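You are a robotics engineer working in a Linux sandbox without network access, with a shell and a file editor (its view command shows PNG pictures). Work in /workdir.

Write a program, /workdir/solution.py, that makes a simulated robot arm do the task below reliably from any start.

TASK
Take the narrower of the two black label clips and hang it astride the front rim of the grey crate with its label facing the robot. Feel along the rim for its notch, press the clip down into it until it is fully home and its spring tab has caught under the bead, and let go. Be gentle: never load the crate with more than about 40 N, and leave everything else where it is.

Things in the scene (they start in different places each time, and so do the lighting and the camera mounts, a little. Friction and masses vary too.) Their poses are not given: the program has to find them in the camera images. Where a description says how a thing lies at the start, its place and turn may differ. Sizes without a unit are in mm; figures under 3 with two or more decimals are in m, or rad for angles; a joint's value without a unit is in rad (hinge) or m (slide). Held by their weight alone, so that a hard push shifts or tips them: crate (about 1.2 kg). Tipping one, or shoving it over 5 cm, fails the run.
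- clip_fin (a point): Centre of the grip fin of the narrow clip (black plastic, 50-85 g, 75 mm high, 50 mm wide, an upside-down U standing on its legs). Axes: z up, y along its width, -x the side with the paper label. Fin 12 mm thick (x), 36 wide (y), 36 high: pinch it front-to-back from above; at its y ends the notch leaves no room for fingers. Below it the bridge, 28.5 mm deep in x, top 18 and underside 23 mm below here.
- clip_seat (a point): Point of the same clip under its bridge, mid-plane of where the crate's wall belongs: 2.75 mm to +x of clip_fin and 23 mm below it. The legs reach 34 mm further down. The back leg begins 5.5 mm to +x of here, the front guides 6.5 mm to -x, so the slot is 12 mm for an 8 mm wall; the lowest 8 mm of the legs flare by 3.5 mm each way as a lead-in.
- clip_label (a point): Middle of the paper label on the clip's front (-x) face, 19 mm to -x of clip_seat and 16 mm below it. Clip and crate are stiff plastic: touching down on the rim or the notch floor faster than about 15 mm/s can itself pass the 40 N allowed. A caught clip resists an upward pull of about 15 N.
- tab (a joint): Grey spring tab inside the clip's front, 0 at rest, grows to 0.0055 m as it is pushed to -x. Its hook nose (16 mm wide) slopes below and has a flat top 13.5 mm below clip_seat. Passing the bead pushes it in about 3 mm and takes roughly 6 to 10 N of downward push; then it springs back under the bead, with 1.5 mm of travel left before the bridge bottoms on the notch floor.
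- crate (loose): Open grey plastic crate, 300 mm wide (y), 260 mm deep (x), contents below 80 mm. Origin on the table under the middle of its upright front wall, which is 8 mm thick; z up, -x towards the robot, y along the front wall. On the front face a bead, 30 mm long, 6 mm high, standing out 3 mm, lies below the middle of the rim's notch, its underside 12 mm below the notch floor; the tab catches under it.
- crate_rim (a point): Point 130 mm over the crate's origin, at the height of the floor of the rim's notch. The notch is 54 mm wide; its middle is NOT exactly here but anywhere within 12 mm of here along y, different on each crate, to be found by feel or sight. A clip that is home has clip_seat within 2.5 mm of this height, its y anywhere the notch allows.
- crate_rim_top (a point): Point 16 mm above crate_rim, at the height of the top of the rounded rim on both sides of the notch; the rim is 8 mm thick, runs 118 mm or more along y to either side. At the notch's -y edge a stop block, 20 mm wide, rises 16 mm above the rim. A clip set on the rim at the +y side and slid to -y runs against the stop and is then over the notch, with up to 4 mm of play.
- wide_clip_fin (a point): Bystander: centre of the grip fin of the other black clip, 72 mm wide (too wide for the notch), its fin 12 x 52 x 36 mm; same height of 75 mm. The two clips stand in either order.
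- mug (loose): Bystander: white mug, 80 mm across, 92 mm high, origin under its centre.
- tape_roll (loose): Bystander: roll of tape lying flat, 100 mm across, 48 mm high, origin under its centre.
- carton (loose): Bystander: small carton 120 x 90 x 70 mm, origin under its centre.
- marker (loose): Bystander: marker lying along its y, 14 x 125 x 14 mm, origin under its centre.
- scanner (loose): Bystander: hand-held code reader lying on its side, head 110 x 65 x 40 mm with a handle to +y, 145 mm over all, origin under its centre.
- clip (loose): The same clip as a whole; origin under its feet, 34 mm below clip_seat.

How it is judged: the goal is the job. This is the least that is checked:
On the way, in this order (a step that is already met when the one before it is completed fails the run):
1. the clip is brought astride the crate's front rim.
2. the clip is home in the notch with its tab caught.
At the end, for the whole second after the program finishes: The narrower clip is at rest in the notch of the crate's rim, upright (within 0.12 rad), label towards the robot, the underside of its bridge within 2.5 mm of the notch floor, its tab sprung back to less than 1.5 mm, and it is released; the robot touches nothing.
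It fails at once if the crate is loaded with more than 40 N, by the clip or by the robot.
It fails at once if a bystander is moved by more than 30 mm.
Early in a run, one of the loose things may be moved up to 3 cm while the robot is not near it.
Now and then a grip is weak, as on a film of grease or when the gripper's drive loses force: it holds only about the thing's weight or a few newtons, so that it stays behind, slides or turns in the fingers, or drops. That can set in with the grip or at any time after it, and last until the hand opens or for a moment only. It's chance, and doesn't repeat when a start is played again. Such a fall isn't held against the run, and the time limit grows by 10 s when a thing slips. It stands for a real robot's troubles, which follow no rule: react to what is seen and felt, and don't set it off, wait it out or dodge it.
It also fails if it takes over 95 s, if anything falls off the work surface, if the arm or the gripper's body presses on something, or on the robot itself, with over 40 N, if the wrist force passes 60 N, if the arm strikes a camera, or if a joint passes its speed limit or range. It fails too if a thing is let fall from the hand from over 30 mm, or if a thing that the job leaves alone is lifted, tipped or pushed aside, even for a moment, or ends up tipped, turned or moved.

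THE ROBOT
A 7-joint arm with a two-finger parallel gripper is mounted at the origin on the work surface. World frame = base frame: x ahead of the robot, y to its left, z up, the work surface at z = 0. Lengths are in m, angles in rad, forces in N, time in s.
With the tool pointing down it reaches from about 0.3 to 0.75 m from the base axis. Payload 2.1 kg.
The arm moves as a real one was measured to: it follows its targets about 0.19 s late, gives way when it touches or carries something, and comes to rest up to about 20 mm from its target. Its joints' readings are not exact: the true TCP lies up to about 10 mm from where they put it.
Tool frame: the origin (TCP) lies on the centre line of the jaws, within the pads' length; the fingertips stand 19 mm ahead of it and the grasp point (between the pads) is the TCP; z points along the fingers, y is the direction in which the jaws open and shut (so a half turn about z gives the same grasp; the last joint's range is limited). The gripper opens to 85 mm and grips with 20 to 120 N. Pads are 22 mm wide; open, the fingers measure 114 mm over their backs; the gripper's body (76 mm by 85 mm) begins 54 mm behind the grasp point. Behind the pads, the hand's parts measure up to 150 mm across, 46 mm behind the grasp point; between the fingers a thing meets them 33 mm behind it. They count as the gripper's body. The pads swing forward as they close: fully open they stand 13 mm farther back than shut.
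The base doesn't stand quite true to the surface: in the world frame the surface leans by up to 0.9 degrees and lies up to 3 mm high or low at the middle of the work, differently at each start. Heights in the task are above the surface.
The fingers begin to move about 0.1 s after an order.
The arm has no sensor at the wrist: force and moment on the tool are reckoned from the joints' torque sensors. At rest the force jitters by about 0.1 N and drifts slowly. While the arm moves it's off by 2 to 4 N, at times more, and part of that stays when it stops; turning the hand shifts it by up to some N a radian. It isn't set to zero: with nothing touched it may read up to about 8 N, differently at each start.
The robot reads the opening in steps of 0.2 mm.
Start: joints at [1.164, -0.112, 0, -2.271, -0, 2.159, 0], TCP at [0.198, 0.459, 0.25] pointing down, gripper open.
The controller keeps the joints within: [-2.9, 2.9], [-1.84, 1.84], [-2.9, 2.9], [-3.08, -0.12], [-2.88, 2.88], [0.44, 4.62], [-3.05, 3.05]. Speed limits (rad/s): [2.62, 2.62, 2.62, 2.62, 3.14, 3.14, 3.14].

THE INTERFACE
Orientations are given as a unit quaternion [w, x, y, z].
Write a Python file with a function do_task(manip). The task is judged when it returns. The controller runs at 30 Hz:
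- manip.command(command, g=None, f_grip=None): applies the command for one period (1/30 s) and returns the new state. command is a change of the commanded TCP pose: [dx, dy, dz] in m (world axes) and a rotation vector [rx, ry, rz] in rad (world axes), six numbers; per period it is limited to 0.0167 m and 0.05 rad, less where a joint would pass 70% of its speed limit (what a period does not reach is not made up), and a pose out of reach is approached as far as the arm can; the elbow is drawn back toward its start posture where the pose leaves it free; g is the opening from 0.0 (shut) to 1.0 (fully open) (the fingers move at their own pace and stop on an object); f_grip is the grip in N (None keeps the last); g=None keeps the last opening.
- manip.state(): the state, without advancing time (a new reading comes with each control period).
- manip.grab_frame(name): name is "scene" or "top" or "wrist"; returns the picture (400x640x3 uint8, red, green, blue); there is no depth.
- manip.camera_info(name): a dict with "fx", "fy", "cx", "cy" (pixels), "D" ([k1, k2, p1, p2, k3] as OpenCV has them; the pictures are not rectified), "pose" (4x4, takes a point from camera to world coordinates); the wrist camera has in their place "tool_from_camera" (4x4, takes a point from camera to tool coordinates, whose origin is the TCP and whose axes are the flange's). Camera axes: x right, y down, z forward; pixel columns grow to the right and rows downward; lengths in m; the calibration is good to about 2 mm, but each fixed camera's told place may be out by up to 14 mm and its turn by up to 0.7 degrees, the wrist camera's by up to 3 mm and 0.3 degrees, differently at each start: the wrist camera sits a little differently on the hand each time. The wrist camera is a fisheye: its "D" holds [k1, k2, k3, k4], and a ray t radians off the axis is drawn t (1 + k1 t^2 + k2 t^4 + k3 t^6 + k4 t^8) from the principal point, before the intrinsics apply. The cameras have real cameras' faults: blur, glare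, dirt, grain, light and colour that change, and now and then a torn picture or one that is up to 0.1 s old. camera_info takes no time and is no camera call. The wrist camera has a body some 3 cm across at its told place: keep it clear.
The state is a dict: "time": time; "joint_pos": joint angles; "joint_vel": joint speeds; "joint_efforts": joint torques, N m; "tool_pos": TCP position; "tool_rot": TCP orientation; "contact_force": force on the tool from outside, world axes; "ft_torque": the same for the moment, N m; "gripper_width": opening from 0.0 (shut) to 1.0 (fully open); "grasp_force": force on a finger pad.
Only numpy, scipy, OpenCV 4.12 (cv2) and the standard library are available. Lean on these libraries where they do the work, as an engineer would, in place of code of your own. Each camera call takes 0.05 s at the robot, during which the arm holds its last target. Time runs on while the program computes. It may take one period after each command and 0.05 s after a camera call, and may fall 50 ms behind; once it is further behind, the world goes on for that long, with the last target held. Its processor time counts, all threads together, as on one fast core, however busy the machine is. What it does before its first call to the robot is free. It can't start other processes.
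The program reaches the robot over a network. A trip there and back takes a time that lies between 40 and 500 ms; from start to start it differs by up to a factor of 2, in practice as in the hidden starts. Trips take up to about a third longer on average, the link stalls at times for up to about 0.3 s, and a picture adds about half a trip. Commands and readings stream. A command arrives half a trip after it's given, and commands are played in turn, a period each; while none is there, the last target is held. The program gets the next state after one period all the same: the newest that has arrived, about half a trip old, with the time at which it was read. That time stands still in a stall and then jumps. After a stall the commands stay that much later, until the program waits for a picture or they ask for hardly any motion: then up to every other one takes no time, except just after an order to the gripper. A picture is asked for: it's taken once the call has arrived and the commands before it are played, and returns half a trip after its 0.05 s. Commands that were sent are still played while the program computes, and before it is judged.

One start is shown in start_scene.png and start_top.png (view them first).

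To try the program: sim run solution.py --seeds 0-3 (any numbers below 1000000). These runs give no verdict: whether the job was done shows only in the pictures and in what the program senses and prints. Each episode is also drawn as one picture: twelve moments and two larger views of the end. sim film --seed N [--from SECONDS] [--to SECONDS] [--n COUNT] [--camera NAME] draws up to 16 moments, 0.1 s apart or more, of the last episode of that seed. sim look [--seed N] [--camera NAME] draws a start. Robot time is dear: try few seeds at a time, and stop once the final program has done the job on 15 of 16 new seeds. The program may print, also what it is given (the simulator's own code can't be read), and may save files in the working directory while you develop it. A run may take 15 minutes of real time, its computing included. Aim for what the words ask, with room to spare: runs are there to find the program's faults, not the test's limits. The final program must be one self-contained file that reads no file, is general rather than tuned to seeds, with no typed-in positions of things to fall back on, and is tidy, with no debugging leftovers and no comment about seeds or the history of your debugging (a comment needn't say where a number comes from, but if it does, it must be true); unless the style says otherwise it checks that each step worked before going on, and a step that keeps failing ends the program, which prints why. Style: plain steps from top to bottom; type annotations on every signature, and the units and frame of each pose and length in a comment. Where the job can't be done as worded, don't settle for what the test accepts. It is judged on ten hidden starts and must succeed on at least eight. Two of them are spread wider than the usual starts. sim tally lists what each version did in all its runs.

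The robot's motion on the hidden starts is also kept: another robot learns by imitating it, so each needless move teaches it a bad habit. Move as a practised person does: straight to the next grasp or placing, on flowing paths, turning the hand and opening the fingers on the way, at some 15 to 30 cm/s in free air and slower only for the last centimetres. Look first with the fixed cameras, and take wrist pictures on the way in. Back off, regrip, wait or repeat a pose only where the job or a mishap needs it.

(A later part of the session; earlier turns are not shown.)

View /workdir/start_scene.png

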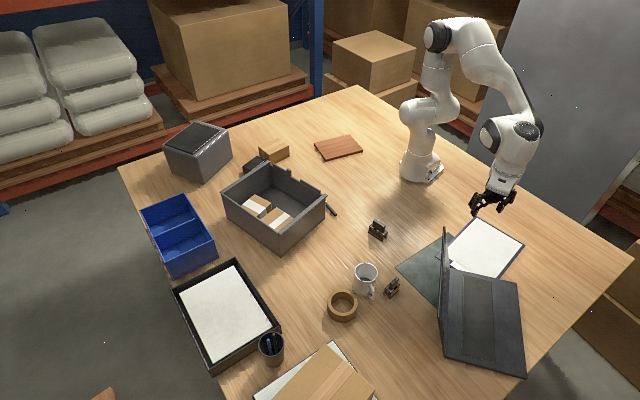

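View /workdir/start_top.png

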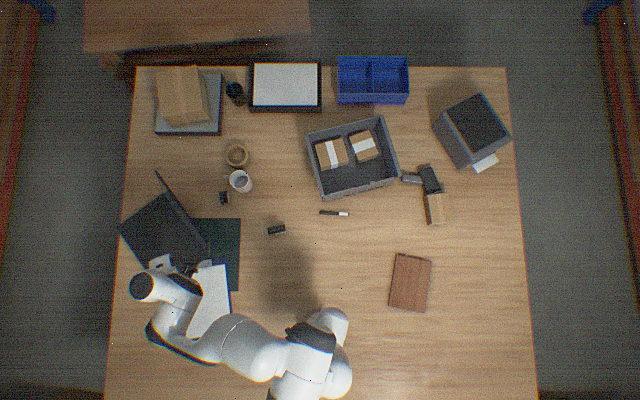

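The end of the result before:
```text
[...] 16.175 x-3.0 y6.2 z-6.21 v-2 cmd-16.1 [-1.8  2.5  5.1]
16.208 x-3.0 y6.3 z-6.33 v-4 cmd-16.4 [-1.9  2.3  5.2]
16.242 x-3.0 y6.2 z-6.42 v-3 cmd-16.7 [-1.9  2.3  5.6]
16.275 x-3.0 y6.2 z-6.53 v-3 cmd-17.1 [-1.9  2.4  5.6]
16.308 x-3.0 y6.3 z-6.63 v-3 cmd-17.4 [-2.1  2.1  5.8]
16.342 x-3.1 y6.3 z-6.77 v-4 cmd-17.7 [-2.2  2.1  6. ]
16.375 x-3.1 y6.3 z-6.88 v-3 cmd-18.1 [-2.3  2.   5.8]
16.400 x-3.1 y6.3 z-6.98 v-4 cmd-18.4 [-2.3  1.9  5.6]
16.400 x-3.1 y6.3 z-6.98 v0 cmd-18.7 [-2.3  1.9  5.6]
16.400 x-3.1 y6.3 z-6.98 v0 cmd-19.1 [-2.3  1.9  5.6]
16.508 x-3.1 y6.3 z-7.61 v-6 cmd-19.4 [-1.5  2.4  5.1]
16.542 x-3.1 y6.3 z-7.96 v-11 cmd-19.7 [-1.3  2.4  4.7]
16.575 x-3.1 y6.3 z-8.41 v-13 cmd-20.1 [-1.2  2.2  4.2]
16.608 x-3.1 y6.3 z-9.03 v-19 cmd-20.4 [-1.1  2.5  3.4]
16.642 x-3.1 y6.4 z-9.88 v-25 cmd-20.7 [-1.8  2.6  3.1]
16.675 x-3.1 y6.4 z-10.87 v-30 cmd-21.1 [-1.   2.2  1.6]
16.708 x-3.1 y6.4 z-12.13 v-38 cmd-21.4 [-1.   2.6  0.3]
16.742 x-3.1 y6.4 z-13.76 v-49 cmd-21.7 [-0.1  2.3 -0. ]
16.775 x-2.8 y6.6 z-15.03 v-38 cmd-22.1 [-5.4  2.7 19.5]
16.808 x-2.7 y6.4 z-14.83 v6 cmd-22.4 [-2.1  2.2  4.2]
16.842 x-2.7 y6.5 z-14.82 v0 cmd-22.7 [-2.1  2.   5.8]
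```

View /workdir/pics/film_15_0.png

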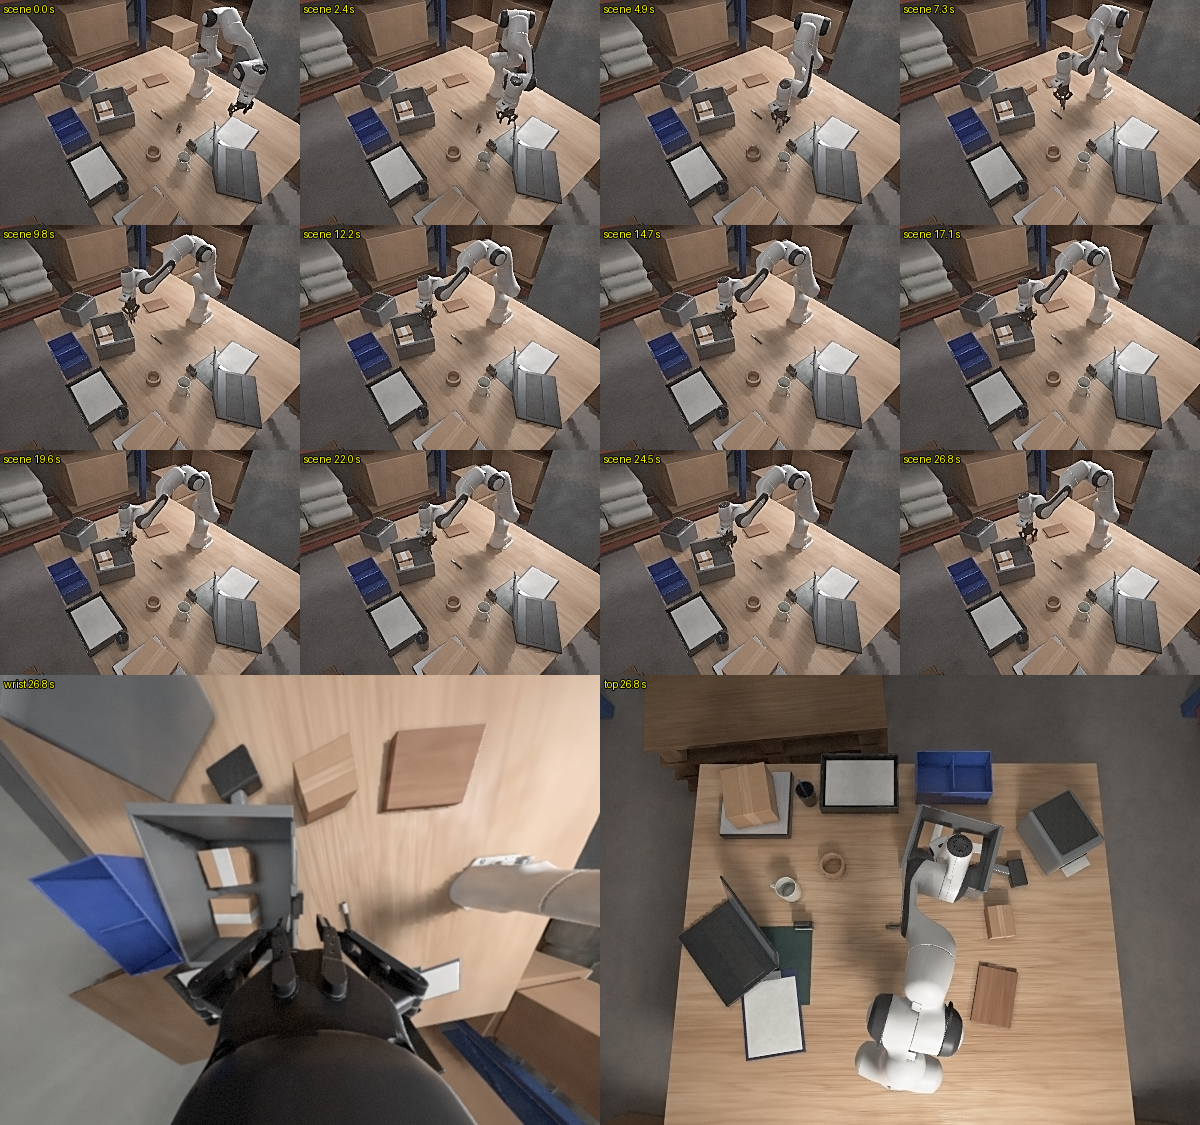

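```bash
cd /workdir; cat > solution.py <<'E'
"""Hang the narrow label clip in the notch of the crate's front rim.

Things are found by matching edge models to the pictures: roughly from the start pose, closely
with the wrist camera on the way in. The notch is found by feel. do_task, at the end, lists the steps.

Units are m, rad, N and s unless a name or a comment says mm or pixels. A pose is a 4x4 matrix,
in the world frame unless its comment says otherwise. The other frames:
  clip:  origin at clip_seat, z up along the fin, label towards -x
  crate: origin on the table under the middle of the front wall, z up, -x towards the robot
  rim:   the crate frame raised to the top of the rim
  tool:  origin at the TCP, z along the fingers, jaws along y, wrist camera towards -x
"""
from __future__ import annotations

from collections import deque
from itertools import product
from typing import Any, Sequence

import cv2
import numpy as np
from numpy.lib.stride_tricks import sliding_window_view
from numpy.linalg import inv, norm
from numpy.typing import ArrayLike
from scipy.interpolate import BPoly
from scipy.ndimage import maximum_filter
from scipy.spatial.transform import Rotation

cv2.setNumThreads(1)
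Array = np.ndarray
MM = 0.001
X, Y, Z = np.eye(3)
def LOG(*a): pass  #DEV
def TRACE(*a): pass  #DEV


class Mishap(Exception):
    """A step did not work."""


# ---------------------------------------------------------------- poses

def pose(xyz: ArrayLike = (0, 0, 0), yaw: float = 0.0, pitch: float = 0.0, roll: float = 0.0) -> Array:
    """Pose from a position (m) and z-y-x angles (rad), all in the parent frame."""
    out = np.eye(4)
    out[:3, :3] = Rotation.from_euler("ZYX", [yaw, pitch, roll]).as_matrix()
    out[:3, 3] = xyz
    return out


def nudged(frame: Array, change: ArrayLike) -> Array:
    """The frame shifted (m) and, given six numbers, turned about its origin (rad), in parent axes."""
    change = np.asarray(change, float)
    out = frame.copy()
    out[:3, 3] += change[:3]
    if len(change) == 6:
        out[:3, :3] = cv2.Rodrigues(change[3:])[0] @ frame[:3, :3]
    return out


def difference(goal: Array, start: Array) -> Array:
    """The change (m, rad, parent axes) that nudges start onto goal."""
    turn = Rotation.from_matrix(goal[:3, :3] @ start[:3, :3].T)
    return np.r_[goal[:3, 3] - start[:3, 3], turn.as_rotvec()]


def apply(frame: Array, points: ArrayLike) -> Array:
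    """Points (m) taken from the frame into its parent."""
    return np.asarray(points) @ frame[:3, :3].T + frame[:3, 3]


def yaw_of(frame: Array) -> float:
    """Direction (rad) of the frame's x axis about its parent's z."""
    return float(np.arctan2(frame[1, 0], frame[0, 0]))


def level(frame: Array) -> Array:
    """The frame with its z axis along its parent's."""
    return pose(frame[:3, 3], yaw_of(frame))


def unit(vectors: Array) -> Array:
    return vectors / (norm(vectors, axis=-1, keepdims=True) + 1e-12)


# ---------------------------------------------------------------- edge models

BRIGHTER, WARMER = 0, 1  # the two ways in which a picture changes across an edge
CHANNELS = np.float32([[0.25, 0.6, 0.15], [1.0, -0.3, -0.4]])  # their weights of red, green, blue


class Shape:
    """Points along a thing's edges (m, the thing's own frame)."""

    def __init__(self, lines: Sequence[tuple], spacing_mm: float) -> None:
        """A line is: start (mm), end (mm), channel, side on which that is higher, two face normals."""
        rows = []
        for start, end, *rest in lines:
            run = np.subtract(end, start)
            count = round(norm(run) / spacing_mm)
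            rows += [(point * MM, unit(run), *rest) for point in np.linspace(start, end, 2 * count + 1)[1::2]]
        self.points, self.tangents, self.channels, self.rising, *self.faces = map(np.array, zip(*rows))

    def seen_from(self, eye: Array) -> Array:
        """Which points show as edges from the eye (m, own frame): those that face it both ways."""
        return (np.sum(self.faces * unit(eye - self.points), 2) > 0.03).all(0)


class ClipShape(Shape):
    """The outline of a black clip and of its white label (m, clip frame)."""

    def __init__(self, width_mm: float, fin_mm: float) -> None:
        w, f = width_mm / 2, fin_mm / 2
        # Boxes as (x0, x1, y0, y1, z0, z1): mm, clip frame.
        fin, bridge = (-8.75, 3.25, -f, f, 5, 41), (-19, 9.5, -w, w, 0, 5)
        front, back = (-19, -16, -w, w, -31, 0), (5.5, 9.5, -w, w, -34, 0)
        label = (-19.2, -19.2, 3 - w, w - 3, -28, -4)
        boxes = np.reshape([fin, bridge, front, back, label], (-1, 3, 2))
        lines, axes = [], np.eye(3)
        for (box, sign), along, i, j in product(zip(boxes, (1, 1, 1, 1, -1)), range(3), (0, 1), (0, 1)):
            a, b = (along + 1) % 3, (along + 2) % 3
            ends = np.outer(box[along], axes[along]) + box[a, i] * axes[a] + box[b, j] * axes[b]
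            faces = (2 * i - 1) * axes[a], (2 * j - 1) * axes[b]
            lines.append((*ends, BRIGHTER, sign * sum(faces), *faces))
        super().__init__(lines, 4)
        self.on_label = self.points[:, 0] < -19.1 * MM
        lifted = self.points + 0.1 * MM * sum(self.faces)
        self.to_planes = np.ascontiguousarray(MM * boxes[:-1].T[..., None] - lifted.T[:, None], np.float32)

    def seen_from(self, eye: Array) -> Array:
        """Black on black shows no edge, and a face seen at a grazing angle mirrors the table."""
        grazing = 0.3
        rays = unit(eye - self.points) + 1e-9
        steps = np.ascontiguousarray(rays.T[:, None], np.float32)
        low, high = self.to_planes / steps
        leaves = np.maximum(low, high)
        leave = leaves.min(0)
        hit = np.minimum(low, high).max(0) < leave
        hidden = (hit & (leave > 0)).any(0)
        on_black = (hit & ((leaves == leave) & (abs(steps) > grazing)).any(0)).any(0)
        first, second = (np.einsum("ij,ij->i", face, rays) > grazing for face in self.faces)
        return ~hidden & np.where(self.on_label, rays[:, 0] < -grazing, (first != second) & ~on_black)


def crate_shape() -> Shape:
    """The crate's edges against the table and against its shaded inside (mm, crate frame)."""
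    lines = [((-4, -150, 0), (-4, 150, 0), WARMER, -X - Z, -X, -X),  # foot of the front wall
             ((4, -15, 130), (4, 15, 130), BRIGHTER, -X, Z, Z)]  # notch floor
    for s in (-1, 1):
        lines += [((-4, s * 150, 0), (-4, s * 150, 120), WARMER, s * Y, -X, -s * Y),  # front wall's end
                  ((4.2, s * 60, 142), (4.2, s * 118, 142), BRIGHTER, -X, Z, Z),  # rim
                  ((0, s * 166, 143), (250, s * 166, 143), WARMER, s * Y, Z, -s * Y),  # side ledge, outside
                  ((10, s * 150, 143), (250, s * 150, 143), BRIGHTER, s * Y, Z, Z),  # side ledge, inside
                  ((0, s * 153, 143), (0, s * 163, 143), WARMER, -X, Z, Z)]  # side ledge, front end
    return Shape(lines, 5)


NARROW, WIDE, CRATE = ClipShape(50, 36), ClipShape(72, 52), crate_shape()


# ---------------------------------------------------------------- matching models to pictures

# The part of the wrist picture that the hand covers (pixels).
HAND_PIXELS = np.int32([(165, 400), (165, 285), (235, 240), (285, 238), (290, 224), (305, 224), (305, 270),
                        (347, 270), (347, 224), (362, 224), (368, 238), (410, 240), (480, 285), (480, 400)])


def sample(image: Array, pixels: Array) -> Array:
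    return cv2.remap(image, pixels.astype(np.float32), None, cv2.INTER_LINEAR)


def merit(across: Array, whole: Array, grain: Array) -> Array:
    """0 to 1; near 1 where a gradient stands well above the grain and points the expected way."""
    return np.square(np.square(across / (whole + 1e-6))) * (whole**2 / (whole**2 + (2 * grain) ** 2))


def best_of(scores: Array) -> tuple[int, ...]:
    return np.unravel_index(scores.argmax(), scores.shape)


def table_grid(middle: ArrayLike, cells: tuple[int, int], pitch: float) -> Array:
    """Grid of points on the table about a middle (m, world frame)."""
    xs, ys = (middle[k] + pitch * (np.arange(cells[k]) - (cells[k] - 1) / 2) for k in (0, 1))
    return np.stack(np.broadcast_arrays(xs[:, None], ys, 0.0), -1)


class View:
    """One picture, its gradients, and the poses of its camera and of the tool (m, world frame)."""

    def __init__(self, image: Array, info: dict[str, Any], tool: Array) -> None:
        self.info, self.tool = info, tool
        self.wrist = "tool_from_camera" in info
        self.camera = tool @ info["tool_from_camera"] if self.wrist else np.asarray(info["pose"])
        self.image = image.astype(np.float32)
        smooth = cv2.GaussianBlur(cv2.transform(self.image, CHANNELS), (0, 0), 0.8)
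        self.gx, self.gy = (cv2.Sobel(smooth, -1, dx, 1 - dx, scale=1 / 8) for dx in (1, 0))
        middle = np.s_[60:220:2, 180:460:2]
        self.grain = np.median(np.hypot(self.gx[middle], self.gy[middle]), (0, 1)) + np.float32(0.2)
        self.table_red = np.percentile(self.image[middle][..., 0], 75)
        if self.wrist:
            for gradient in (self.gx, self.gy):
                cv2.fillPoly(gradient, [HAND_PIXELS], 0)

    def project(self, points: Array) -> Array:
        """Pixels (column, row) of world points (m)."""
        local = (points - self.camera[:3, 3]) @ self.camera[:3, :3]
        info, radius = self.info, np.hypot(local[..., :1], local[..., 1:2]) + 1e-9
        if self.wrist:
            t, terms = np.arctan2(radius, local[..., 2:]), [*info["D"][::-1], 1]
        else:
            t, terms = radius / local[..., 2:], [info["D"][4], info["D"][1], info["D"][0], 1]
        plane = local[..., :2] * (t * np.polyval(terms, t * t) / radius)
        return plane * [info["fx"], info["fy"]] + [info["cx"], info["cy"]]

    def edges(self, shape: Shape, frame: Array) -> tuple[Array, Array, Array, Array]:
        """World points (m), pixels, pixel normals and channels of the shape's edges at a world pose."""
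        seen = shape.seen_from((self.camera[:3, 3] - frame[:3, 3]) @ frame[:3, :3])
        local = shape.points[seen]
        points = apply(frame, [local, local + MM * shape.tangents[seen], local + MM * shape.rising[seen]])
        pixels, ahead, rising = self.project(points)
        normals = unit((ahead - pixels)[:, ::-1] * [1, -1])
        normals *= np.sign(np.sum(normals * (rising - pixels), 1, keepdims=True))
        return points[0], pixels, normals, shape.channels[seen]

    def contrast(self, pixels: Array, normals: Array, channels: Array) -> tuple[Array, Array]:
        """Gradient along each normal, and its merit as an edge, at one row of pixels per normal."""
        gx, gy = (sample(g, pixels)[np.arange(len(pixels)), :, channels] for g in (self.gx, self.gy))
        across = np.maximum(gx * normals[:, :1] + gy * normals[:, 1:], 0)
        return across, merit(across, np.hypot(gx, gy), self.grain[channels, None])

    def merit_planes(self, channel: int) -> Array:
        """Edge merit at every pixel, for each of 16 directions of the normal."""
        gx, gy = self.gx[..., channel].copy(), self.gy[..., channel].copy()
        angles = np.arange(16, dtype=np.float32)[:, None, None] * np.float32(np.pi / 8)
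        across = np.maximum(np.cos(angles) * gx + np.sin(angles) * gy, 0)
        return merit(across, np.hypot(gx, gy), self.grain[channel])

    def blackness(self, points: Array) -> Array:
        """0 to 1: how much darker than the table a grid of world points (m) looks."""
        return np.clip((0.7 - sample(self.image, self.project(points))[..., 0] / self.table_red) / 0.3, 0, 1)


def search(view: View, guesses: Sequence[tuple[Shape, Array]], places: Array, tile: int) -> Array:
    """Match of each guess (shape, pose over the world origin) shifted to each of a grid of places (m).

    Within a tile of the grid the outline is taken to move in the picture without changing.
    """
    shape, frame = guesses[0]
    planes = np.stack([view.merit_planes(channel) for channel in np.unique(shape.channels)])
    lift = Z * apply(frame, shape.points)[:, 2].mean()
    scores = np.zeros((len(guesses), *places.shape[:2]), np.float32)
    for i, j in product(range(0, places.shape[0], tile), range(0, places.shape[1], tile)):
        patch = places[i:i + tile, j:j + tile]
        middle = patch.mean((0, 1))
        shifts = np.rint(view.project(patch + lift) - view.project(middle + lift)).astype(int)
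        corner = shifts.min((0, 1))
        shifts -= corner
        windows = sliding_window_view(planes, shifts.max((0, 1))[::-1] + 1, axis=(2, 3))
        for n, (shape, frame) in enumerate(guesses):
            _, pixels, normals, channels = view.edges(shape, nudged(frame, middle))
            u, v = np.rint(pixels + corner).astype(int).T
            way = np.rint(np.arctan2(normals[:, 1], normals[:, 0]) * 8 / np.pi).astype(int)
            inside = (u >= 0) & (v >= 0) & (v < windows.shape[2]) & (u < windows.shape[3])
            total = windows[channels[inside], way[inside], v[inside], u[inside]].sum(0)
            scores[n, i:i + tile, j:j + tile] = total[shifts[..., 1], shifts[..., 0]] / (len(u) + 5)
    return scores


def refine(view: View, shape: Shape, guess: Array, spread: ArrayLike,
           reaches: Sequence[float] = (5, 4, 3, 2, 2, 2)) -> tuple[Array, float]:
    """Pull a world pose onto the picture's edges; returns it with its match (0 to 1).

    spread: how far the guess may be out (m, rad, its own axes). reaches: pixels searched per round.
    """
    frame, change = guess, np.zeros(6)
    basis = np.kron(np.eye(2), guess[:3, :3]) * spread
    for reach in reaches:
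        points, pixels, normals, channels = view.edges(shape, frame)
        offsets = np.linspace(-reach, reach, 25)
        across, merits = view.contrast(pixels[:, None] + offsets[:, None] * normals[:, None], normals, channels)
        merits *= across >= maximum_filter(across, (1, 3))
        merits[:, [0, -1]] = 0
        best = np.argmax(merits * across**0.25 * np.exp(-0.5 * (offsets / reach) ** 2), 1)
        near = across**2 * np.exp(-0.5 * (offsets - offsets[best, None]) ** 2) + 1e-9
        misses, trust = near @ offsets / near.sum(1), merits[np.arange(len(best)), best]
        moves = basis[:3].T[:, None] + np.cross(basis[3:].T[:, None], points - frame[:3, 3])
        slopes = np.sum((view.project(points + 0.01 * moves) - pixels) * normals, 2).T / 0.01
        step = np.zeros(6)
        for _ in range(4):
            weighted = slopes.T * trust / (1 + ((misses - slopes @ step) / (0.35 * reach)) ** 2)
            step = np.linalg.solve(weighted @ slopes + np.eye(6), weighted @ misses - change)
        change += step
        frame = nudged(guess, basis @ change)
    _, pixels, normals, channels = view.edges(shape, frame)
    return frame, float(view.contrast(pixels[:, None], normals, channels)[1].sum() / (len(pixels) + 5))


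def refine_best(view: View, shape: Shape, guesses: Sequence[Array], spread: ArrayLike,
                reaches: Sequence[float] = (5, 4, 3, 2, 2, 2)) -> tuple[Array, float]:
    """The best of several refined world poses, with its match."""
    return max((refine(view, shape, guess, spread, reaches) for guess in guesses), key=lambda fit: fit[1])


# ---------------------------------------------------------------- the arm

DT = 1 / 30  # control period
STROKE = 0.085  # full opening of the jaws
GRIP_FORCE = 60.0


def progress(count: int) -> Array:
    """count shares of a path, up to 1, that speed up and slow down smoothly."""
    ramp = min(12, count // 2)
    speeds = np.convolve(np.ones(count - ramp + 1), np.hanning(ramp + 2)[1:-1])
    return np.cumsum(speeds) / speeds.sum()


def wrist_turn(tool: Array) -> float:
    """Yaw (rad) of a world tool pose relative to the arm's plane: about minus the last joint."""
    turn = np.arctan2(tool[0, 1], -tool[1, 1]) - np.arctan2(tool[1, 3], tool[0, 3])
    return (turn + np.pi) % (2 * np.pi) - np.pi


def heading(tool: Array) -> float:
    """World yaw (rad) of a tool pose, counted so that turns never cross the last joint's stop."""
    return np.arctan2(tool[1, 3], tool[0, 3]) + wrist_turn(tool)


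class Arm:
    """Follows tool goals (m, world frame), trimming away what friction leaves of the error."""

    def __init__(self, manip: Any) -> None:
        self.manip = manip
        self.trail: deque[tuple[float, Array]] = deque(maxlen=3)  # recent (time, tool pose)
        self.forces: deque[Array] = deque(maxlen=10)  # recent forces on the tool, world axes
        self.read(manip.state())
        self.goal = self.sent = self.expected = self.tool
        self.in_transit = deque([self.goal], maxlen=5)  # goals that do not show in the readings yet
        self.trim = np.zeros(6)  # m, rad, world axes
        self.order: float | None = None  # jaw opening (m) to send with the next command
        self.holding = False

    def read(self, state: dict[str, Any]) -> None:
        self.state = state
        self.tool = pose(state["tool_pos"])
        self.tool[:3, :3] = Rotation.from_quat(np.roll(state["tool_rot"], -1)).as_matrix()
        self.width = STROKE * state["gripper_width"]
        if not self.trail or state["time"] > self.trail[-1][0]:
            self.trail.append((state["time"], self.tool))
            self.forces.append(np.asarray(state["contact_force"]))
        since, before = self.trail[0]
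        self.velocity = difference(self.tool, before) / max(state["time"] - since, DT)

    def step(self, goal: Array, trimming: bool = True) -> None:
        """Command a goal for one period. Trimming is for free air only."""
        self.goal = goal
        self.in_transit.append(goal)
        lag = difference(self.in_transit[0], self.expected)
        self.expected = nudged(self.expected, 0.25 * lag)
        if trimming:
            error = difference(self.expected, self.tool)
            for part, small in ((np.s_[:3], 0.002), (np.s_[3:], 0.01)):  # along the path it is only timing
                error[part] -= lag[part] * (lag[part] @ error[part]) / (lag[part] @ lag[part] + small**2)
            gain = 2.5 * DT / (1 + (norm(lag[:3]) / 0.015) ** 2)
            limit = np.repeat([0.025, 0.06], 3)
            self.trim = np.clip(self.trim + gain * error, -limit, limit)
        change = difference(nudged(goal, self.trim), self.sent)
        change /= max(1, norm(change[:3]) / 0.016, norm(change[3:]) / 0.049)
        self.sent = nudged(self.sent, change)
        jaws = () if self.order is None else (self.order / STROKE, GRIP_FORCE)
        self.order = None
        self.read(self.manip.command(change, *jaws))
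        TRACE(self)  #DEV
        if self.holding and self.width < 0.007:
            self.holding = False
            raise Mishap("the clip slipped out of the fingers")

    def move(self, goal: Array, via: Sequence[Array] = (), speed: float = 0.28,
             turn_from: float = 0.0, trimming: bool = True) -> None:
        """Flow to a goal on a curve drawn towards the via points (m, world frame).

        The hand turns on the way, once the share turn_from of the time has passed.
        """
        start = self.goal
        curve = BPoly(np.array([start[:3, 3], *via, goal[:3, 3]])[:, None], [0, 1])
        knots = np.linspace(0, 1, 100)
        lengths = np.r_[0, np.cumsum(norm(np.diff(curve(knots), axis=0), axis=1) + 1e-9)]
        turn = heading(goal) - heading(start)
        tilt = difference(pose(yaw=-turn) @ goal, start)[3:]
        seconds = max(lengths[-1] / speed + 0.4, (np.hypot(turn, norm(tilt)) / 1.35 + 0.4) / (1 - turn_from))
        count = round(seconds / DT)
        straight = round(turn_from * count)
        for along, turned in zip(progress(count), np.r_[np.zeros(straight), progress(count - straight)]):
            target = pose(yaw=turned * turn) @ nudged(start, np.r_[0, 0, 0, turned * tilt])
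            target[:3, 3] = curve(np.interp(along * lengths[-1], lengths, knots))
            self.step(target, trimming)

    def settle(self, speed: float = 0.012) -> None:
        """Let the arm catch up with its goal until it moves slower than speed (m/s)."""
        for _ in range(30):
            self.step(self.goal)
            if norm(self.velocity * np.repeat([1, 0.15], 3)) < speed:
                return

    def look(self, camera: str = "wrist") -> View:
        image = self.manip.grab_frame(camera)
        self.read(self.manip.state())
        return View(image, self.manip.camera_info(camera), self.tool)

    def jaws(self, width: float) -> None:
        """Order an opening (m) and wait until the fingers have got there or have stopped."""
        self.holding, self.order = False, width
        widths = {}  # by the time of the reading
        for _ in range(45):
            widths[self.state["time"]] = self.width
            seen = list(widths.values())
            if abs(self.width - width) < 0.003 or (np.ptp(seen) > 0.003 and np.ptp(seen[-4:]) < 0.0003):
                return
            self.step(self.goal, trimming=False)


# ---------------------------------------------------------------- finding the crate and the clip

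SEAT_HEIGHT = 0.034  # of a standing clip, above the table
STANDING = [pose(SEAT_HEIGHT * Z, yaw) for yaw in np.arange(24) * np.pi / 12]  # over the world origin
HALF_TURN = pose((-0.008, 0, 0), np.pi)  # clip frame: back to front, with nearly the same outline
CLIP_SPREAD = (0.02, 0.02, 0.008, 0.01, 0.01, 0.2)  # m, rad, clip axes
CRATE_SPREAD = (0.03, 0.03, 0.008, 0.008, 0.008, 0.05)  # m, rad, crate axes


def find_crate(top: View) -> Array:
    """Rough world pose of the crate, searched for over the table within reach."""
    places = table_grid((0.55, -0.05), (120, 180), 0.004)
    guesses = [(CRATE, pose(yaw=yaw)) for yaw in np.radians(np.arange(-45, 46, 3))]
    n, i, j = best_of(search(top, guesses, places, 60))
    crate, match = refine(top, CRATE, nudged(guesses[n][1], places[i, j]), CRATE_SPREAD)
    LOG("crate0", top, CRATE, crate, match)  #DEV
    if match < 0.4:
        raise Mishap("the top camera does not show the crate")
    return pose(crate[:3, 3] * [1, 1, 0], yaw_of(crate))


def clip_scores(view: View, places: Array, tile: int) -> Array:
    """Match of a standing clip, indexed by (narrow or wide, yaw, place, place)."""
    edges = search(view, list(product((NARROW, WIDE), STANDING)), places, tile)
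    black = np.mean([view.blackness(places + height * Z) for height in (0.04, 0.05, 0.06)], 0)
    return (edges + 0.15 * black).reshape(2, -1, *black.shape)


def find_clips(views: Sequence[View], crate: Array) -> list[Array]:
    """Rough world poses at which the narrow clip may stand, the likeliest first."""
    places = table_grid((0.5, 0.2), (120, 160), 0.004)
    # The filter gives each fixed camera 24 mm of slack for its calibration.
    scores = sum(maximum_filter(clip_scores(view, places, 24 if view.wrist else 60),
                                3 if view.wrist else 13, axes=(2, 3)) for view in views)
    x, y, _ = np.moveaxis(apply(inv(crate), places), -1, 0)
    scores *= (x < -0.03) | (abs(y) > 0.19)
    either = scores.max((0, 1))
    peaks = either * (either == maximum_filter(either, 17))
    clips, matches = [], []
    for _ in range(5):
        distance = norm(places - places[best_of(peaks)], axis=2)
        peaks[distance < 0.055] = 0
        near = distance < 0.02
        n, k = best_of(scores[0][:, near])
        clips.append(nudged(STANDING[n], places[near][k]))
        matches.append(scores[..., near].max((1, 2)))
    # A place is as likely as the best pair it makes with the wide clip at another place.
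    narrow, wide = np.transpose(matches)
    pairs = (narrow[:, None] + wide) * (1 - np.eye(len(wide)))
    for k in np.argsort(-pairs.max(1))[:2]: LOG("cand", views[-1], NARROW, clips[k], pairs.max(1)[k], *matches[k])  #DEV
    return [clips[k] for k in np.argsort(-pairs.max(1))]


def with_label_checked(view: View, clip: Array) -> Array:
    """The clip's world pose, turned round if need be: its label is far brighter than its fin."""
    front_shows = apply(inv(clip), view.camera[:3, 3])[0] < 0
    faces = ((-19, -16), (-8.75, 20)) if front_shows else ((9.5, -16), (3.25, 20))  # (x, z): mm, clip frame
    patches = [[(x, y, z + dz) for y in range(-12, 13, 3) for dz in (-4, 0, 4)] for x, z in faces]
    leg, fin = sample(view.image, view.project(apply(clip, MM * np.array(patches))))[..., 2].mean(1) + 5
    LOG("label", None, None, clip, front_shows, leg / fin)  #DEV
    return clip if front_shows == (leg > 1.5 * fin) else clip @ HALF_TURN


def identify_clip(view: View, guess: Array) -> Array | None:
    """World pose of the narrow clip in a slanting wrist view, if that is what stands near the guess."""
    places = table_grid(guess[:2, 3], (60, 60), 0.002)
    fits = []
    for shape, scores in zip((NARROW, WIDE), clip_scores(view, places, 30)):
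        n, i, j = best_of(scores)
        start = nudged(STANDING[n], places[i, j])
        fits.append(refine_best(view, shape, (start, start @ HALF_TURN), CLIP_SPREAD))
    (clip, match), (wide, wide_match) = fits
    LOG("spot", view, NARROW, clip, match, "wide", wide_match)  #DEV
    is_wide = wide_match > match and norm(wide[:2, 3] - clip[:2, 3]) < 0.03
    return None if is_wide or match < 0.3 else level(with_label_checked(view, clip))


def measure_clip(arm: Arm, guess: Array) -> Array:
    """Close world pose of the upright clip, seen from just above it."""
    places = table_grid(guess[:2, 3], (60, 60), 0.001)
    turns = [pose(guess[2, 3] * Z, yaw_of(guess) + turn) for turn in (-0.12, 0, 0.12)]
    for _ in range(3):
        view = arm.look()
        n, i, j = best_of(search(view, list(product([NARROW], turns)), places, 20))
        clip, match = refine_best(view, NARROW, (guess, nudged(turns[n], places[i, j])), CLIP_SPREAD)
        LOG("hover", view, NARROW, clip, match)  #DEV
        if match > 0.3:
            return level(clip)
    raise Mishap("the clip does not show under the hand")


def measure_crate(arm: Arm, guess: Array) -> tuple[Array, View]:
    """Close world pose of the crate, seen from in front of its rim, and the picture it came from."""
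    starts = [guess @ pose((x, y, 0)) for x, y in product((0, -0.025, 0.025), repeat=2)]
    for _ in range(3):
        view = arm.look()
        rough, _ = refine_best(view, CRATE, starts, CRATE_SPREAD, (14, 9, 5, 3))
        crate, match = refine(view, CRATE, level(rough), CRATE_SPREAD)
        LOG("crate", view, CRATE, crate, match)  #DEV
        if match > 0.35:
            return crate, view
    raise Mishap("the wrist camera does not show the crate")


def measure_hold(view: View, held: Array) -> Array:
    """The clip's pose in the tool frame as the wrist camera sees it; it may have slid down."""
    starts = [view.tool @ held @ pose(-slide * Z) for slide in (0, 0.008, 0.016, 0.024)]
    clip, match = refine_best(view, NARROW, starts, (0.004, 0.001, 0.003, 0.005, 0.002, 0.005))
    LOG("held", view, NARROW, clip, match, *(difference(inv(view.tool) @ clip, held)[:3] * 1e3))  #DEV
    return nudged(held, difference(inv(view.tool) @ clip, held)[:3]) if match > 0.15 else held


# ---------------------------------------------------------------- picking the clip up

OPEN = 0.04  # jaw opening around the fin
PINCH = np.array([-0.00275, 0, 0.029])  # TCP in the clip frame: fingertips 5 mm above the bridge
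GRASPS = [pose(PINCH, yaw, roll=np.pi) for yaw in (np.pi / 2, -np.pi / 2)]  # tool in the clip frame


def easiest_grasp(arm: Arm, clip: Array, crate: Array) -> Array:
    """The grasp (tool in the clip frame) that turns the hand least on the way to clip and crate."""
    def effort(grasp: Array) -> float:
        pick = clip @ grasp
        turning = abs(heading(pick) - heading(arm.goal)) + abs(heading(crate @ grasp) - heading(pick))
        return turning if abs(wrist_turn(pick)) < 2.6 else np.inf

    return min(GRASPS, key=effort)


def approach_clip(arm: Arm, candidates: Sequence[Array], crate: Array) -> Array:
    """Come in towards a face of the clip, check its width and label, and return its world pose."""
    for guess in candidates:
        near_side = -np.sign(guess[:2, 0] @ guess[:2, 3]) * guess[:3, 0]
        arm.order = OPEN
        arm.move(nudged(guess @ easiest_grasp(arm, guess, crate), 0.11 * near_side + 0.08 * Z))
        arm.settle(0.05)
        for _ in range(2):
            clip = identify_clip(arm.look(), guess)
            if clip is not None:
                return clip
    raise Mishap("the narrow clip was not found")


def pinch_fin(arm: Arm, clip: Array, grasp: Array) -> Array:
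    """Grip the fin of the clip at a rough world pose; returns the clip's pose in the tool frame."""
    arm.move(nudged(clip @ grasp, 0.05 * Z))
    arm.settle()
    clip = measure_clip(arm, clip)
    target = clip @ grasp
    arm.move(target, [target[:3, 3] + 0.045 * Z] * 2, speed=0.1)
    arm.settle(0.02)
    arm.jaws(0.0)
    LOG("grip", None, None, inv(clip) @ arm.tool, arm.width * 1e3, arm.state["grasp_force"])  #DEV
    if not 0.008 < arm.width < 0.015:
        raise Mishap(f"the fingers closed to {arm.width / MM:.0f} mm, not on the 12 mm fin")
    arm.holding = True
    # The pads centre and square the fin; along them it stays where it was.
    return nudged(inv(grasp), apply(inv(arm.tool) @ clip, PINCH) * [1, 0, 1])


# ---------------------------------------------------------------- hanging the clip

RIM_HEIGHT = 0.146  # crate frame
LANDING_Y = 0.02  # rim frame: on the +y side of the notch wherever that is


class RimContact:
    """The held clip at the rim. Positions (m), velocities (m/s) and forces are in the rim frame."""

    def __init__(self, arm: Arm, rim: Array, held: Array) -> None:
        """rim: world pose of the rim frame. held: the clip's pose in the tool frame."""
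        self.arm, self.rim, self.held = arm, rim, held
        self.tare = np.zeros(3)  # force reading in free air, world axes

    def seat(self) -> Array:
        return (inv(self.rim) @ self.arm.tool @ self.held)[:3, 3]

    def lead(self) -> Array:
        """How far the goal is ahead of the clip: the arm pushes like a soft spring of this stretch."""
        return (self.arm.goal - self.arm.tool)[:3, 3] @ self.rim[:3, :3]

    def force(self) -> Array:
        return (np.mean(list(self.arm.forces)[-3:], 0) - self.tare) @ self.rim[:3, :3]

    def sinking(self) -> float:
        return -self.arm.velocity[2]

    def creep(self, down: float, along: float | None = None, trimming: bool = False) -> None:
        """Move for one period, yielding to side loads and slackening when the clip gives way."""
        force, lead = self.force(), self.lead()
        velocity = np.clip(0.003 * (force - np.clip(force, -2, 2)), -0.01, 0.01)
        shift = DT * np.array([velocity[0], velocity[1] if along is None else along, -down])
        if not trimming and self.sinking() > 0.009 and lead[2] < -0.008:
            shift[2] = -lead[2] - 0.002
        self.arm.step(nudged(self.arm.goal, self.rim[:3, :3] @ shift), trimming)

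    def lean(self, up: float) -> None:
        """Take off the side loads and leave a lead of up (m)."""
        self.arm.move(nudged(self.arm.goal, self.rim[:3, :3] @ (up * Z - self.lead())), trimming=False)


def carry_to_crate(arm: Arm, crate: Array, held: Array) -> RimContact:
    """Lift the clip over the bystanders to just before the rim, and measure both there."""
    # Rim frame: the wrist camera comes near the middle of the front wall, whichever way it points.
    before_rim = pose((-0.065, 0.033 * np.sign(held[0, 1]), 0.065))
    here = arm.goal[:3, 3]
    arm.move(crate @ pose(RIM_HEIGHT * Z) @ before_rim @ inv(held), [here + 0.15 * Z, here + 0.19 * Z],
             turn_from=0.15)
    arm.settle()
    crate, view = measure_crate(arm, crate)
    return RimContact(arm, level(crate @ pose(RIM_HEIGHT * Z)), measure_hold(view, held))


def straddle_rim(contact: RimContact) -> None:
    """Line the slot up over the wall and lower the legs to either side of it."""
    arm = contact.arm
    above = contact.rim @ pose((0, LANDING_Y, SEAT_HEIGHT + 0.008)) @ inv(contact.held)
    arm.move(above, [above[:3, 3] + 0.02 * Z], speed=0.15)
    for period in range(45):
        arm.step(above)
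        if period > 6 and abs(contact.seat()[0]) < 0.0015:
            break
    contact.tare = np.mean(arm.forces, 0)
    LOG("rim", None, None, contact.rim, contact.held, contact.tare)  #DEV
    for _ in range(90):
        contact.creep(0.02, trimming=True)
        blocked = contact.force()[2] > 4 and contact.sinking() < 0.005
        if blocked or contact.seat()[2] < 0.014:
            break
    LOG("enter", None, None, pose(contact.seat()), *contact.force())  #DEV
    if contact.seat()[2] > 0.024:
        raise Mishap("the clip's legs did not go over the rim")


def feel_for_notch(contact: RimContact) -> None:
    """Set the bridge on the rim, then slide towards -y until it sinks or meets the stop block."""
    for _ in range(150):
        contact.creep(0.012)
        if contact.force()[2] > 2.5 and contact.sinking() < 0.003 and contact.lead()[2] < -0.005:
            break
    else:
        raise Mishap("the clip did not touch the rim")
    landed = contact.seat()[2]
    LOG("land", None, None, pose(contact.seat()), *contact.force(), *contact.lead() * 1e3)  #DEV
    for _ in range(180):
        contact.creep(0.008 * np.clip(1 - contact.force()[2] / 4, -1, 1), along=-0.02)
        stopped = contact.lead()[1] < -0.018 and contact.force()[1] > 3.5
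        if contact.seat()[2] < landed - 0.003 or stopped:
            LOG("slide", None, None, pose(contact.seat()), *contact.force(), *contact.lead() * 1e3)  #DEV
            return
        if contact.seat()[1] < -0.025:
            break
    raise Mishap("no notch was felt along the rim")


def press_home(contact: RimContact) -> None:
    """Push the tab past the bead until the bridge bears on the notch floor."""
    firm = 0
    for _ in range(240):
        contact.creep(0.014)
        firm = firm + 1 if contact.force()[2] > 13 and contact.sinking() < 0.002 else 0
        if firm > 3 or contact.lead()[2] < -0.045:
            break
    LOG("press", None, None, pose(contact.seat()), *contact.force(), *contact.lead() * 1e3)  #DEV


def check_caught(contact: RimContact) -> None:
    """Tug lightly, too little to lift the crate: a caught clip rises only by the tab's play."""
    home = contact.seat()[2]
    contact.lean(0.005)
    for _ in range(60):
        contact.creep(-0.015)
        if contact.seat()[2] > home + 0.005:
            break
        if contact.force()[2] < -3 and contact.lead()[2] > 0.008:
            LOG("tug", None, None, pose(contact.seat()), *contact.force(), *contact.lead() * 1e3)  #DEV
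            return
    LOG("tugfail", None, None, pose(contact.seat()), *contact.force(), *contact.lead() * 1e3)  #DEV
    raise Mishap("the tab did not hold")


def let_go(contact: RimContact) -> None:
    contact.lean(-0.002)
    contact.arm.jaws(OPEN)
    contact.arm.move(nudged(contact.arm.goal, 0.06 * Z), speed=0.15)


def do_task(manip: Any) -> None:
    arm = Arm(manip)
    views = [arm.look(camera) for camera in ("top", "scene", "wrist")]
    crate = find_crate(views[0])
    clip = approach_clip(arm, find_clips(views, crate)[:1], crate)
    held = pinch_fin(arm, clip, easiest_grasp(arm, clip, crate))
    contact = carry_to_crate(arm, crate, held)
    straddle_rim(contact)
    feel_for_notch(contact)
    press_home(contact)
    check_caught(contact)
    let_go(contact)
E
sim run rec.py --seeds 1-8 | grep -v -e drawn -e printed
```

```text
seed 1: ran (24.21 s, 1.07 s of it while the program computed)
  peaks (forces smoothed over 0.04 s; joint_speed as a share of its limit): {'wrist_N': 16.41, 'joint_speed': 0.5}
    key 52969
     0.68 crate0 620.9 -89.2 -9.9 | 15.2 0.5 0.1 | 0.65
     1.34 cand   526.0 362.0 34.0 | -90.0 0.0 0.0 | 3.68 1.74 1.53
     1.34 cand   682.0 334.0 34.0 | 60.0 0.0 0.0 | 3.47 1.54 1.49
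     3.77 spot   523.1 351.6 39.9 | -87.0 -0.4 0.1 | 0.31 wide 0.21
     3.77 label  523.1 351.6 39.9 | -87.0 -0.4 0.1 | 0.00 1.09
     5.21 hover  525.6 351.1 36.5 | -85.8 -0.1 0.0 | 0.71
     6.91 grip   -4.2 2.3 29.4 | 89.6 0.1 179.8 | 11.02 60.37
    10.18 crate  643.0 -118.3 8.2 | 17.0 -0.0 -0.2 | 0.49
    10.18 held   549.8 -70.3 204.0 | 15.1 -0.1 0.1 | 0.43 -0.95 2.78 5.68
    11.62 rim    642.7 -117.9 154.2 | 17.0 0.0 0.0 |
    13.35 enter  0.5 22.2 13.8 | 0.0 0.0 0.0 | -0.06 0.58 1.23
    15.12 land   -2.7 21.1 -8.6 | 0.0 0.0 0.0 | -2.58 0.98 3.03 2.63 -0.84 -5.30
    16.72 slide  -4.3 -0.2 -12.2 | 0.0 0.0 0.0 | -0.34 2.12 1.98 3.89 -11.74 -4.21
    19.65 press  -4.1 -2.2 -22.3 | 0.0 0.0 0.0 | -4.99 3.55 14.44 -2.56 -1.59 -22.56
    21.15 tug    -3.8 -2.3 -21.6 | 0.0 0.0 0.0 | -1.16 -0.50 -3.03 -0.67 -0.01 19.28
seed 2: ran (26.01 s, 0.97 s of it while the program computed)
  peaks (forces smoothed over 0.04 s; joint_speed as a share of its limit): {'wrist_N': 18.35, 'joint_speed': 0.48}
    key 02034
     0.55 crate0 596.2 -186.1 8.1 | -2.3 -0.3 0.0 | 0.73
     1.21 cand   578.0 266.0 34.0 | 60.0 0.0 0.0 | 4.36 2.27 1.94
     1.21 cand   450.0 154.0 34.0 | 0.0 0.0 0.0 | 3.74 1.80 2.10
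     3.67 spot   559.0 268.5 36.0 | 66.9 -0.2 -0.1 | 0.46 wide 0.27
     3.67 label  559.0 268.5 36.0 | 66.9 -0.2 -0.1 | 1.00 2.21
     5.25 hover  561.7 263.0 43.1 | 67.4 -0.1 -0.1 | 0.65
     6.85 grip   -2.1 -0.7 32.8 | 90.2 -0.2 -179.7 | 10.85 60.93
     9.60 crate  600.1 -164.1 2.2 | -1.5 -0.9 -0.0 | 0.55
     9.60 held   527.0 -150.2 208.1 | -0.2 -0.5 0.6 | 0.36 0.14 0.65 2.72
    10.77 rim    597.7 -164.0 148.2 | -1.5 0.0 0.0 |
    12.50 enter  -0.7 22.2 13.6 | 0.0 0.0 0.0 | 0.22 -0.74 0.50
    13.53 land   0.0 22.3 0.1 | 0.0 0.0 0.0 | -1.78 -0.94 3.86 0.13 -1.90 -5.14
    15.87 slide  -1.6 -8.2 -1.0 | 0.0 0.0 0.0 | -0.34 5.51 4.04 2.22 -18.07 -6.82
    21.03 press  -1.0 -12.2 -16.4 | 0.0 0.0 0.0 | -4.00 2.79 14.36 -2.90 -3.94 -27.02
    22.73 tug    -0.8 -12.0 -14.0 | 0.0 0.0 0.0 | -1.42 -0.43 -3.22 -0.66 -0.28 20.62
seed 3: ran (26.02 s, 0.96 s of it while the program computed)
  peaks (forces smoothed over 0.04 s; joint_speed as a share of its limit): {'wrist_N': 15.14, 'joint_speed': 0.22}
    key 30874
     0.65 crate0 620.0 -156.1 8.2 | 2.8 -0.3 -0.1 | 0.79
     1.28 cand   538.0 230.0 34.0 | 75.0 0.0 0.0 | 4.49 2.34 2.09
     1.28 cand   470.0 298.0 34.0 | 0.0 0.0 0.0 | 3.87 1.78 2.15
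     3.91 spot   522.7 230.4 32.1 | 76.7 0.0 -0.5 | 0.50 wide 0.39
     3.91 label  522.7 230.4 32.1 | 76.7 0.0 -0.5 | 1.00 2.75
     5.55 hover  522.4 226.4 34.8 | 76.7 0.0 -0.1 | 0.79
     7.21 grip   -1.4 0.1 30.3 | -90.4 0.1 -179.7 | 11.02 59.22
    10.70 crate  623.8 -157.1 5.4 | 3.7 -1.2 -0.1 | 0.51
    10.77 held   559.7 -191.8 208.4 | 2.5 0.2 0.3 | 0.44 -0.01 0.77 2.61
    12.03 rim    620.8 -157.1 151.4 | 3.7 0.0 0.0 |
    13.79 enter  1.0 20.1 14.0 | 0.0 0.0 0.0 | 0.41 0.02 1.01
    15.32 land   1.5 20.4 -6.3 | 0.0 0.0 0.0 | -0.58 0.10 3.97 -1.24 -0.41 -5.39
    17.57 slide  0.9 -9.4 -9.8 | 0.0 0.0 0.0 | 2.14 4.22 2.40 0.27 -15.42 -4.13
    21.30 press  1.1 -13.2 -22.7 | 0.0 0.0 0.0 | -2.90 2.34 13.96 -0.29 -4.48 -27.36
    22.96 tug    1.4 -13.0 -20.6 | 0.0 0.0 0.0 | -0.00 0.47 -3.32 -0.23 -0.30 19.99
seed 4: ran (8.57 s, 0.93 s of it while the program computed)
  peaks (forces smoothed over 0.04 s; joint_speed as a share of its limit): {'wrist_N': 4.46, 'joint_speed': 0.15}
    key 23663
     0.67 crate0 572.8 -119.6 -1.1 | -14.9 0.0 -0.1 | 0.74
     1.31 cand   494.0 270.0 34.0 | 90.0 0.0 0.0 | 4.24 2.13 2.03
     1.31 cand   446.0 350.0 34.0 | 0.0 0.0 0.0 | 3.82 1.79 2.11
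     3.82 spot   485.2 260.6 37.3 | -91.0 -0.7 0.5 | 0.77 wide 0.23
     3.82 label  485.2 260.6 37.3 | -91.0 -0.7 0.5 | 0.00 1.36
     5.58 hover  488.3 259.9 36.1 | -90.1 -0.0 0.0 | 0.78
     7.18 grip   -4.7 2.3 26.6 | 89.1 0.1 -179.9 | 24.45 58.91
    Traceback (most recent call last):
      File "/workdir/rec.py", line 16, in do_task
        try:S.do_task(manip)
            ~~~~~~~~~^^^^^^^
      File "solution.py", line 713, in do_task
        held = pinch_fin(arm, clip, easiest_grasp(arm, clip, crate))
      File "solution.py", line 575, in pinch_fin
        raise Mishap(f"the fingers closed to {arm.width / MM:.0f} mm, not on the 12 mm fin")
    sol.Mishap: the fingers closed to 24 mm, not on the 12 mm fin
seed 5: ran (27.41 s, 0.97 s of it while the program computed)
  peaks (forces smoothed over 0.04 s; joint_speed as a share of its limit): {'wrist_N': 16.54, 'joint_speed': 0.34}
    key 04449
     0.49 crate0 520.6 -94.2 -10.6 | -7.5 0.2 0.0 | 0.69
     1.15 cand   498.0 178.0 34.0 | 90.0 0.0 0.0 | 4.36 2.40 1.81
     1.15 cand   478.0 342.0 34.0 | 0.0 0.0 0.0 | 3.53 1.71 1.95
     3.90 spot   508.2 162.3 28.8 | -91.9 -0.1 -0.0 | 0.52 wide 0.34
     3.90 label  508.2 162.3 28.8 | -91.9 -0.1 -0.0 | 0.00 1.55
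     5.42 hover  506.5 161.9 33.7 | 87.0 -0.0 0.0 | 0.69
     7.03 grip   -2.0 -0.3 30.7 | -90.0 0.0 -179.9 | 11.19 58.95
    10.11 crate  529.4 -100.7 2.7 | -6.4 -0.8 -0.3 | 0.56
    10.11 held   450.9 -117.4 213.7 | -8.0 -0.0 -0.1 | 0.40 -0.78 0.13 -1.42
    11.97 rim    527.6 -99.7 148.7 | -6.4 0.0 0.0 |
    13.68 enter  0.4 19.9 13.6 | 0.0 0.0 0.0 | 2.18 0.14 0.67
    15.14 land   0.6 20.0 -4.3 | 0.0 0.0 0.0 | -0.58 0.33 5.17 0.05 -0.06 -5.28
    17.98 slide  0.3 -18.6 -5.8 | 0.0 0.0 0.0 | 2.22 4.89 2.61 0.82 -18.01 -6.69
    22.51 press  0.9 -24.5 -21.2 | 0.0 0.0 0.0 | -2.10 1.40 14.42 0.35 -4.36 -23.31
    24.21 tug    1.0 -23.5 -19.0 | 0.0 0.0 0.0 | 0.36 -1.13 -3.59 -0.14 -0.95 20.83
seed 6: ran (4.67 s, 0.97 s of it while the program computed)
  peaks (forces smoothed over 0.04 s; joint_speed as a share of its limit): {'wrist_N': 1.77, 'joint_speed': 0.16}
    key 03141
     0.53 crate0 463.0 -180.7 9.7 | -4.1 0.1 -0.1 | 0.81
     1.19 cand   394.0 358.0 34.0 | -90.0 0.0 0.0 | 3.83 1.46 1.53
     1.19 cand   530.0 466.0 34.0 | -135.0 0.0 0.0 | 3.67 1.29 1.16
     3.14 spot   405.9 349.6 34.3 | -100.6 0.1 -0.0 | 0.15 wide 0.13
     3.34 spot   406.3 352.1 33.6 | 90.9 -0.0 0.0 | 0.14 wide 0.24
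    Traceback (most recent call last):
      File "/workdir/rec.py", line 16, in do_task
        try:S.do_task(manip)
            ~~~~~~~~~^^^^^^^
      File "solution.py", line 712, in do_task
        clip = approach_clip(arm, find_clips(views, crate)[:1], crate)
      File "solution.py", line 561, in approach_clip
        raise Mishap("the narrow clip was not found")
    sol.Mishap: the narrow clip was not found
seed 7: stopped at 2.18 s: the arm or the gripper's body pressed on something with over 40 N (gripper body on laptop_c1) (2.18 s, 0.78 s of it while the program computed)
  peaks (forces smoothed over 0.04 s; joint_speed as a share of its limit): {'wrist_N': 33.51, 'joint_speed': 0.6}
    key 98428
     0.52 crate0 478.2 -28.1 6.3 | -9.1 -0.4 0.0 | 0.70
     1.16 cand   418.0 414.0 34.0 | 30.0 0.0 0.0 | 3.64 1.75 1.34
     1.16 cand   282.0 426.0 34.0 | 0.0 0.0 0.0 | 3.21 1.33 1.15
seed 8: ran (25.67 s, 1.01 s of it while the program computed)
  peaks (forces smoothed over 0.04 s; joint_speed as a share of its limit): {'wrist_N': 20.35, 'joint_speed': 0.42}
    key 99940
     0.55 crate0 529.5 -30.4 3.4 | 9.7 0.1 0.1 | 0.78
     1.22 cand   510.0 310.0 34.0 | 30.0 0.0 0.0 | 3.88 1.85 1.49
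     1.22 cand   398.0 502.0 34.0 | 135.0 0.0 0.0 | 3.39 1.35 1.40
     3.67 spot   506.8 312.7 39.3 | -140.1 -0.2 0.0 | 0.67 wide 0.42
     3.67 label  506.8 312.7 39.3 | -140.1 -0.2 0.0 | 0.00 1.04
     5.09 hover  506.7 311.0 37.9 | -142.9 0.0 0.1 | 0.75
     6.72 grip   -4.7 -1.0 30.7 | -89.5 -0.4 -179.9 | 11.02 59.00
    10.93 crate  534.0 -32.8 6.0 | 10.9 -0.5 -0.3 | 0.49
    10.93 held   467.5 -75.8 212.4 | 9.8 0.1 -0.3 | 0.34 0.11 1.79 -1.16
    12.73 rim    532.5 -32.2 152.0 | 10.9 0.0 0.0 |
    14.22 enter  1.0 22.4 13.7 | 0.0 0.0 0.0 | 1.85 0.34 0.50
    15.97 land   0.9 21.3 -2.7 | 0.0 0.0 0.0 | 1.86 0.58 5.04 6.05 -1.31 -6.10
    17.20 slide  0.7 10.9 -6.0 | 0.0 0.0 0.0 | 3.22 3.06 2.20 7.06 -15.61 -1.80
    20.60 press  0.5 6.1 -16.9 | 0.0 0.0 0.0 | -4.03 2.38 14.48 5.79 -2.92 -23.61
    22.27 tug    0.1 6.1 -15.7 | 0.0 0.0 0.0 | 0.82 -0.31 -3.31 -0.77 0.19 21.26
8 run
```

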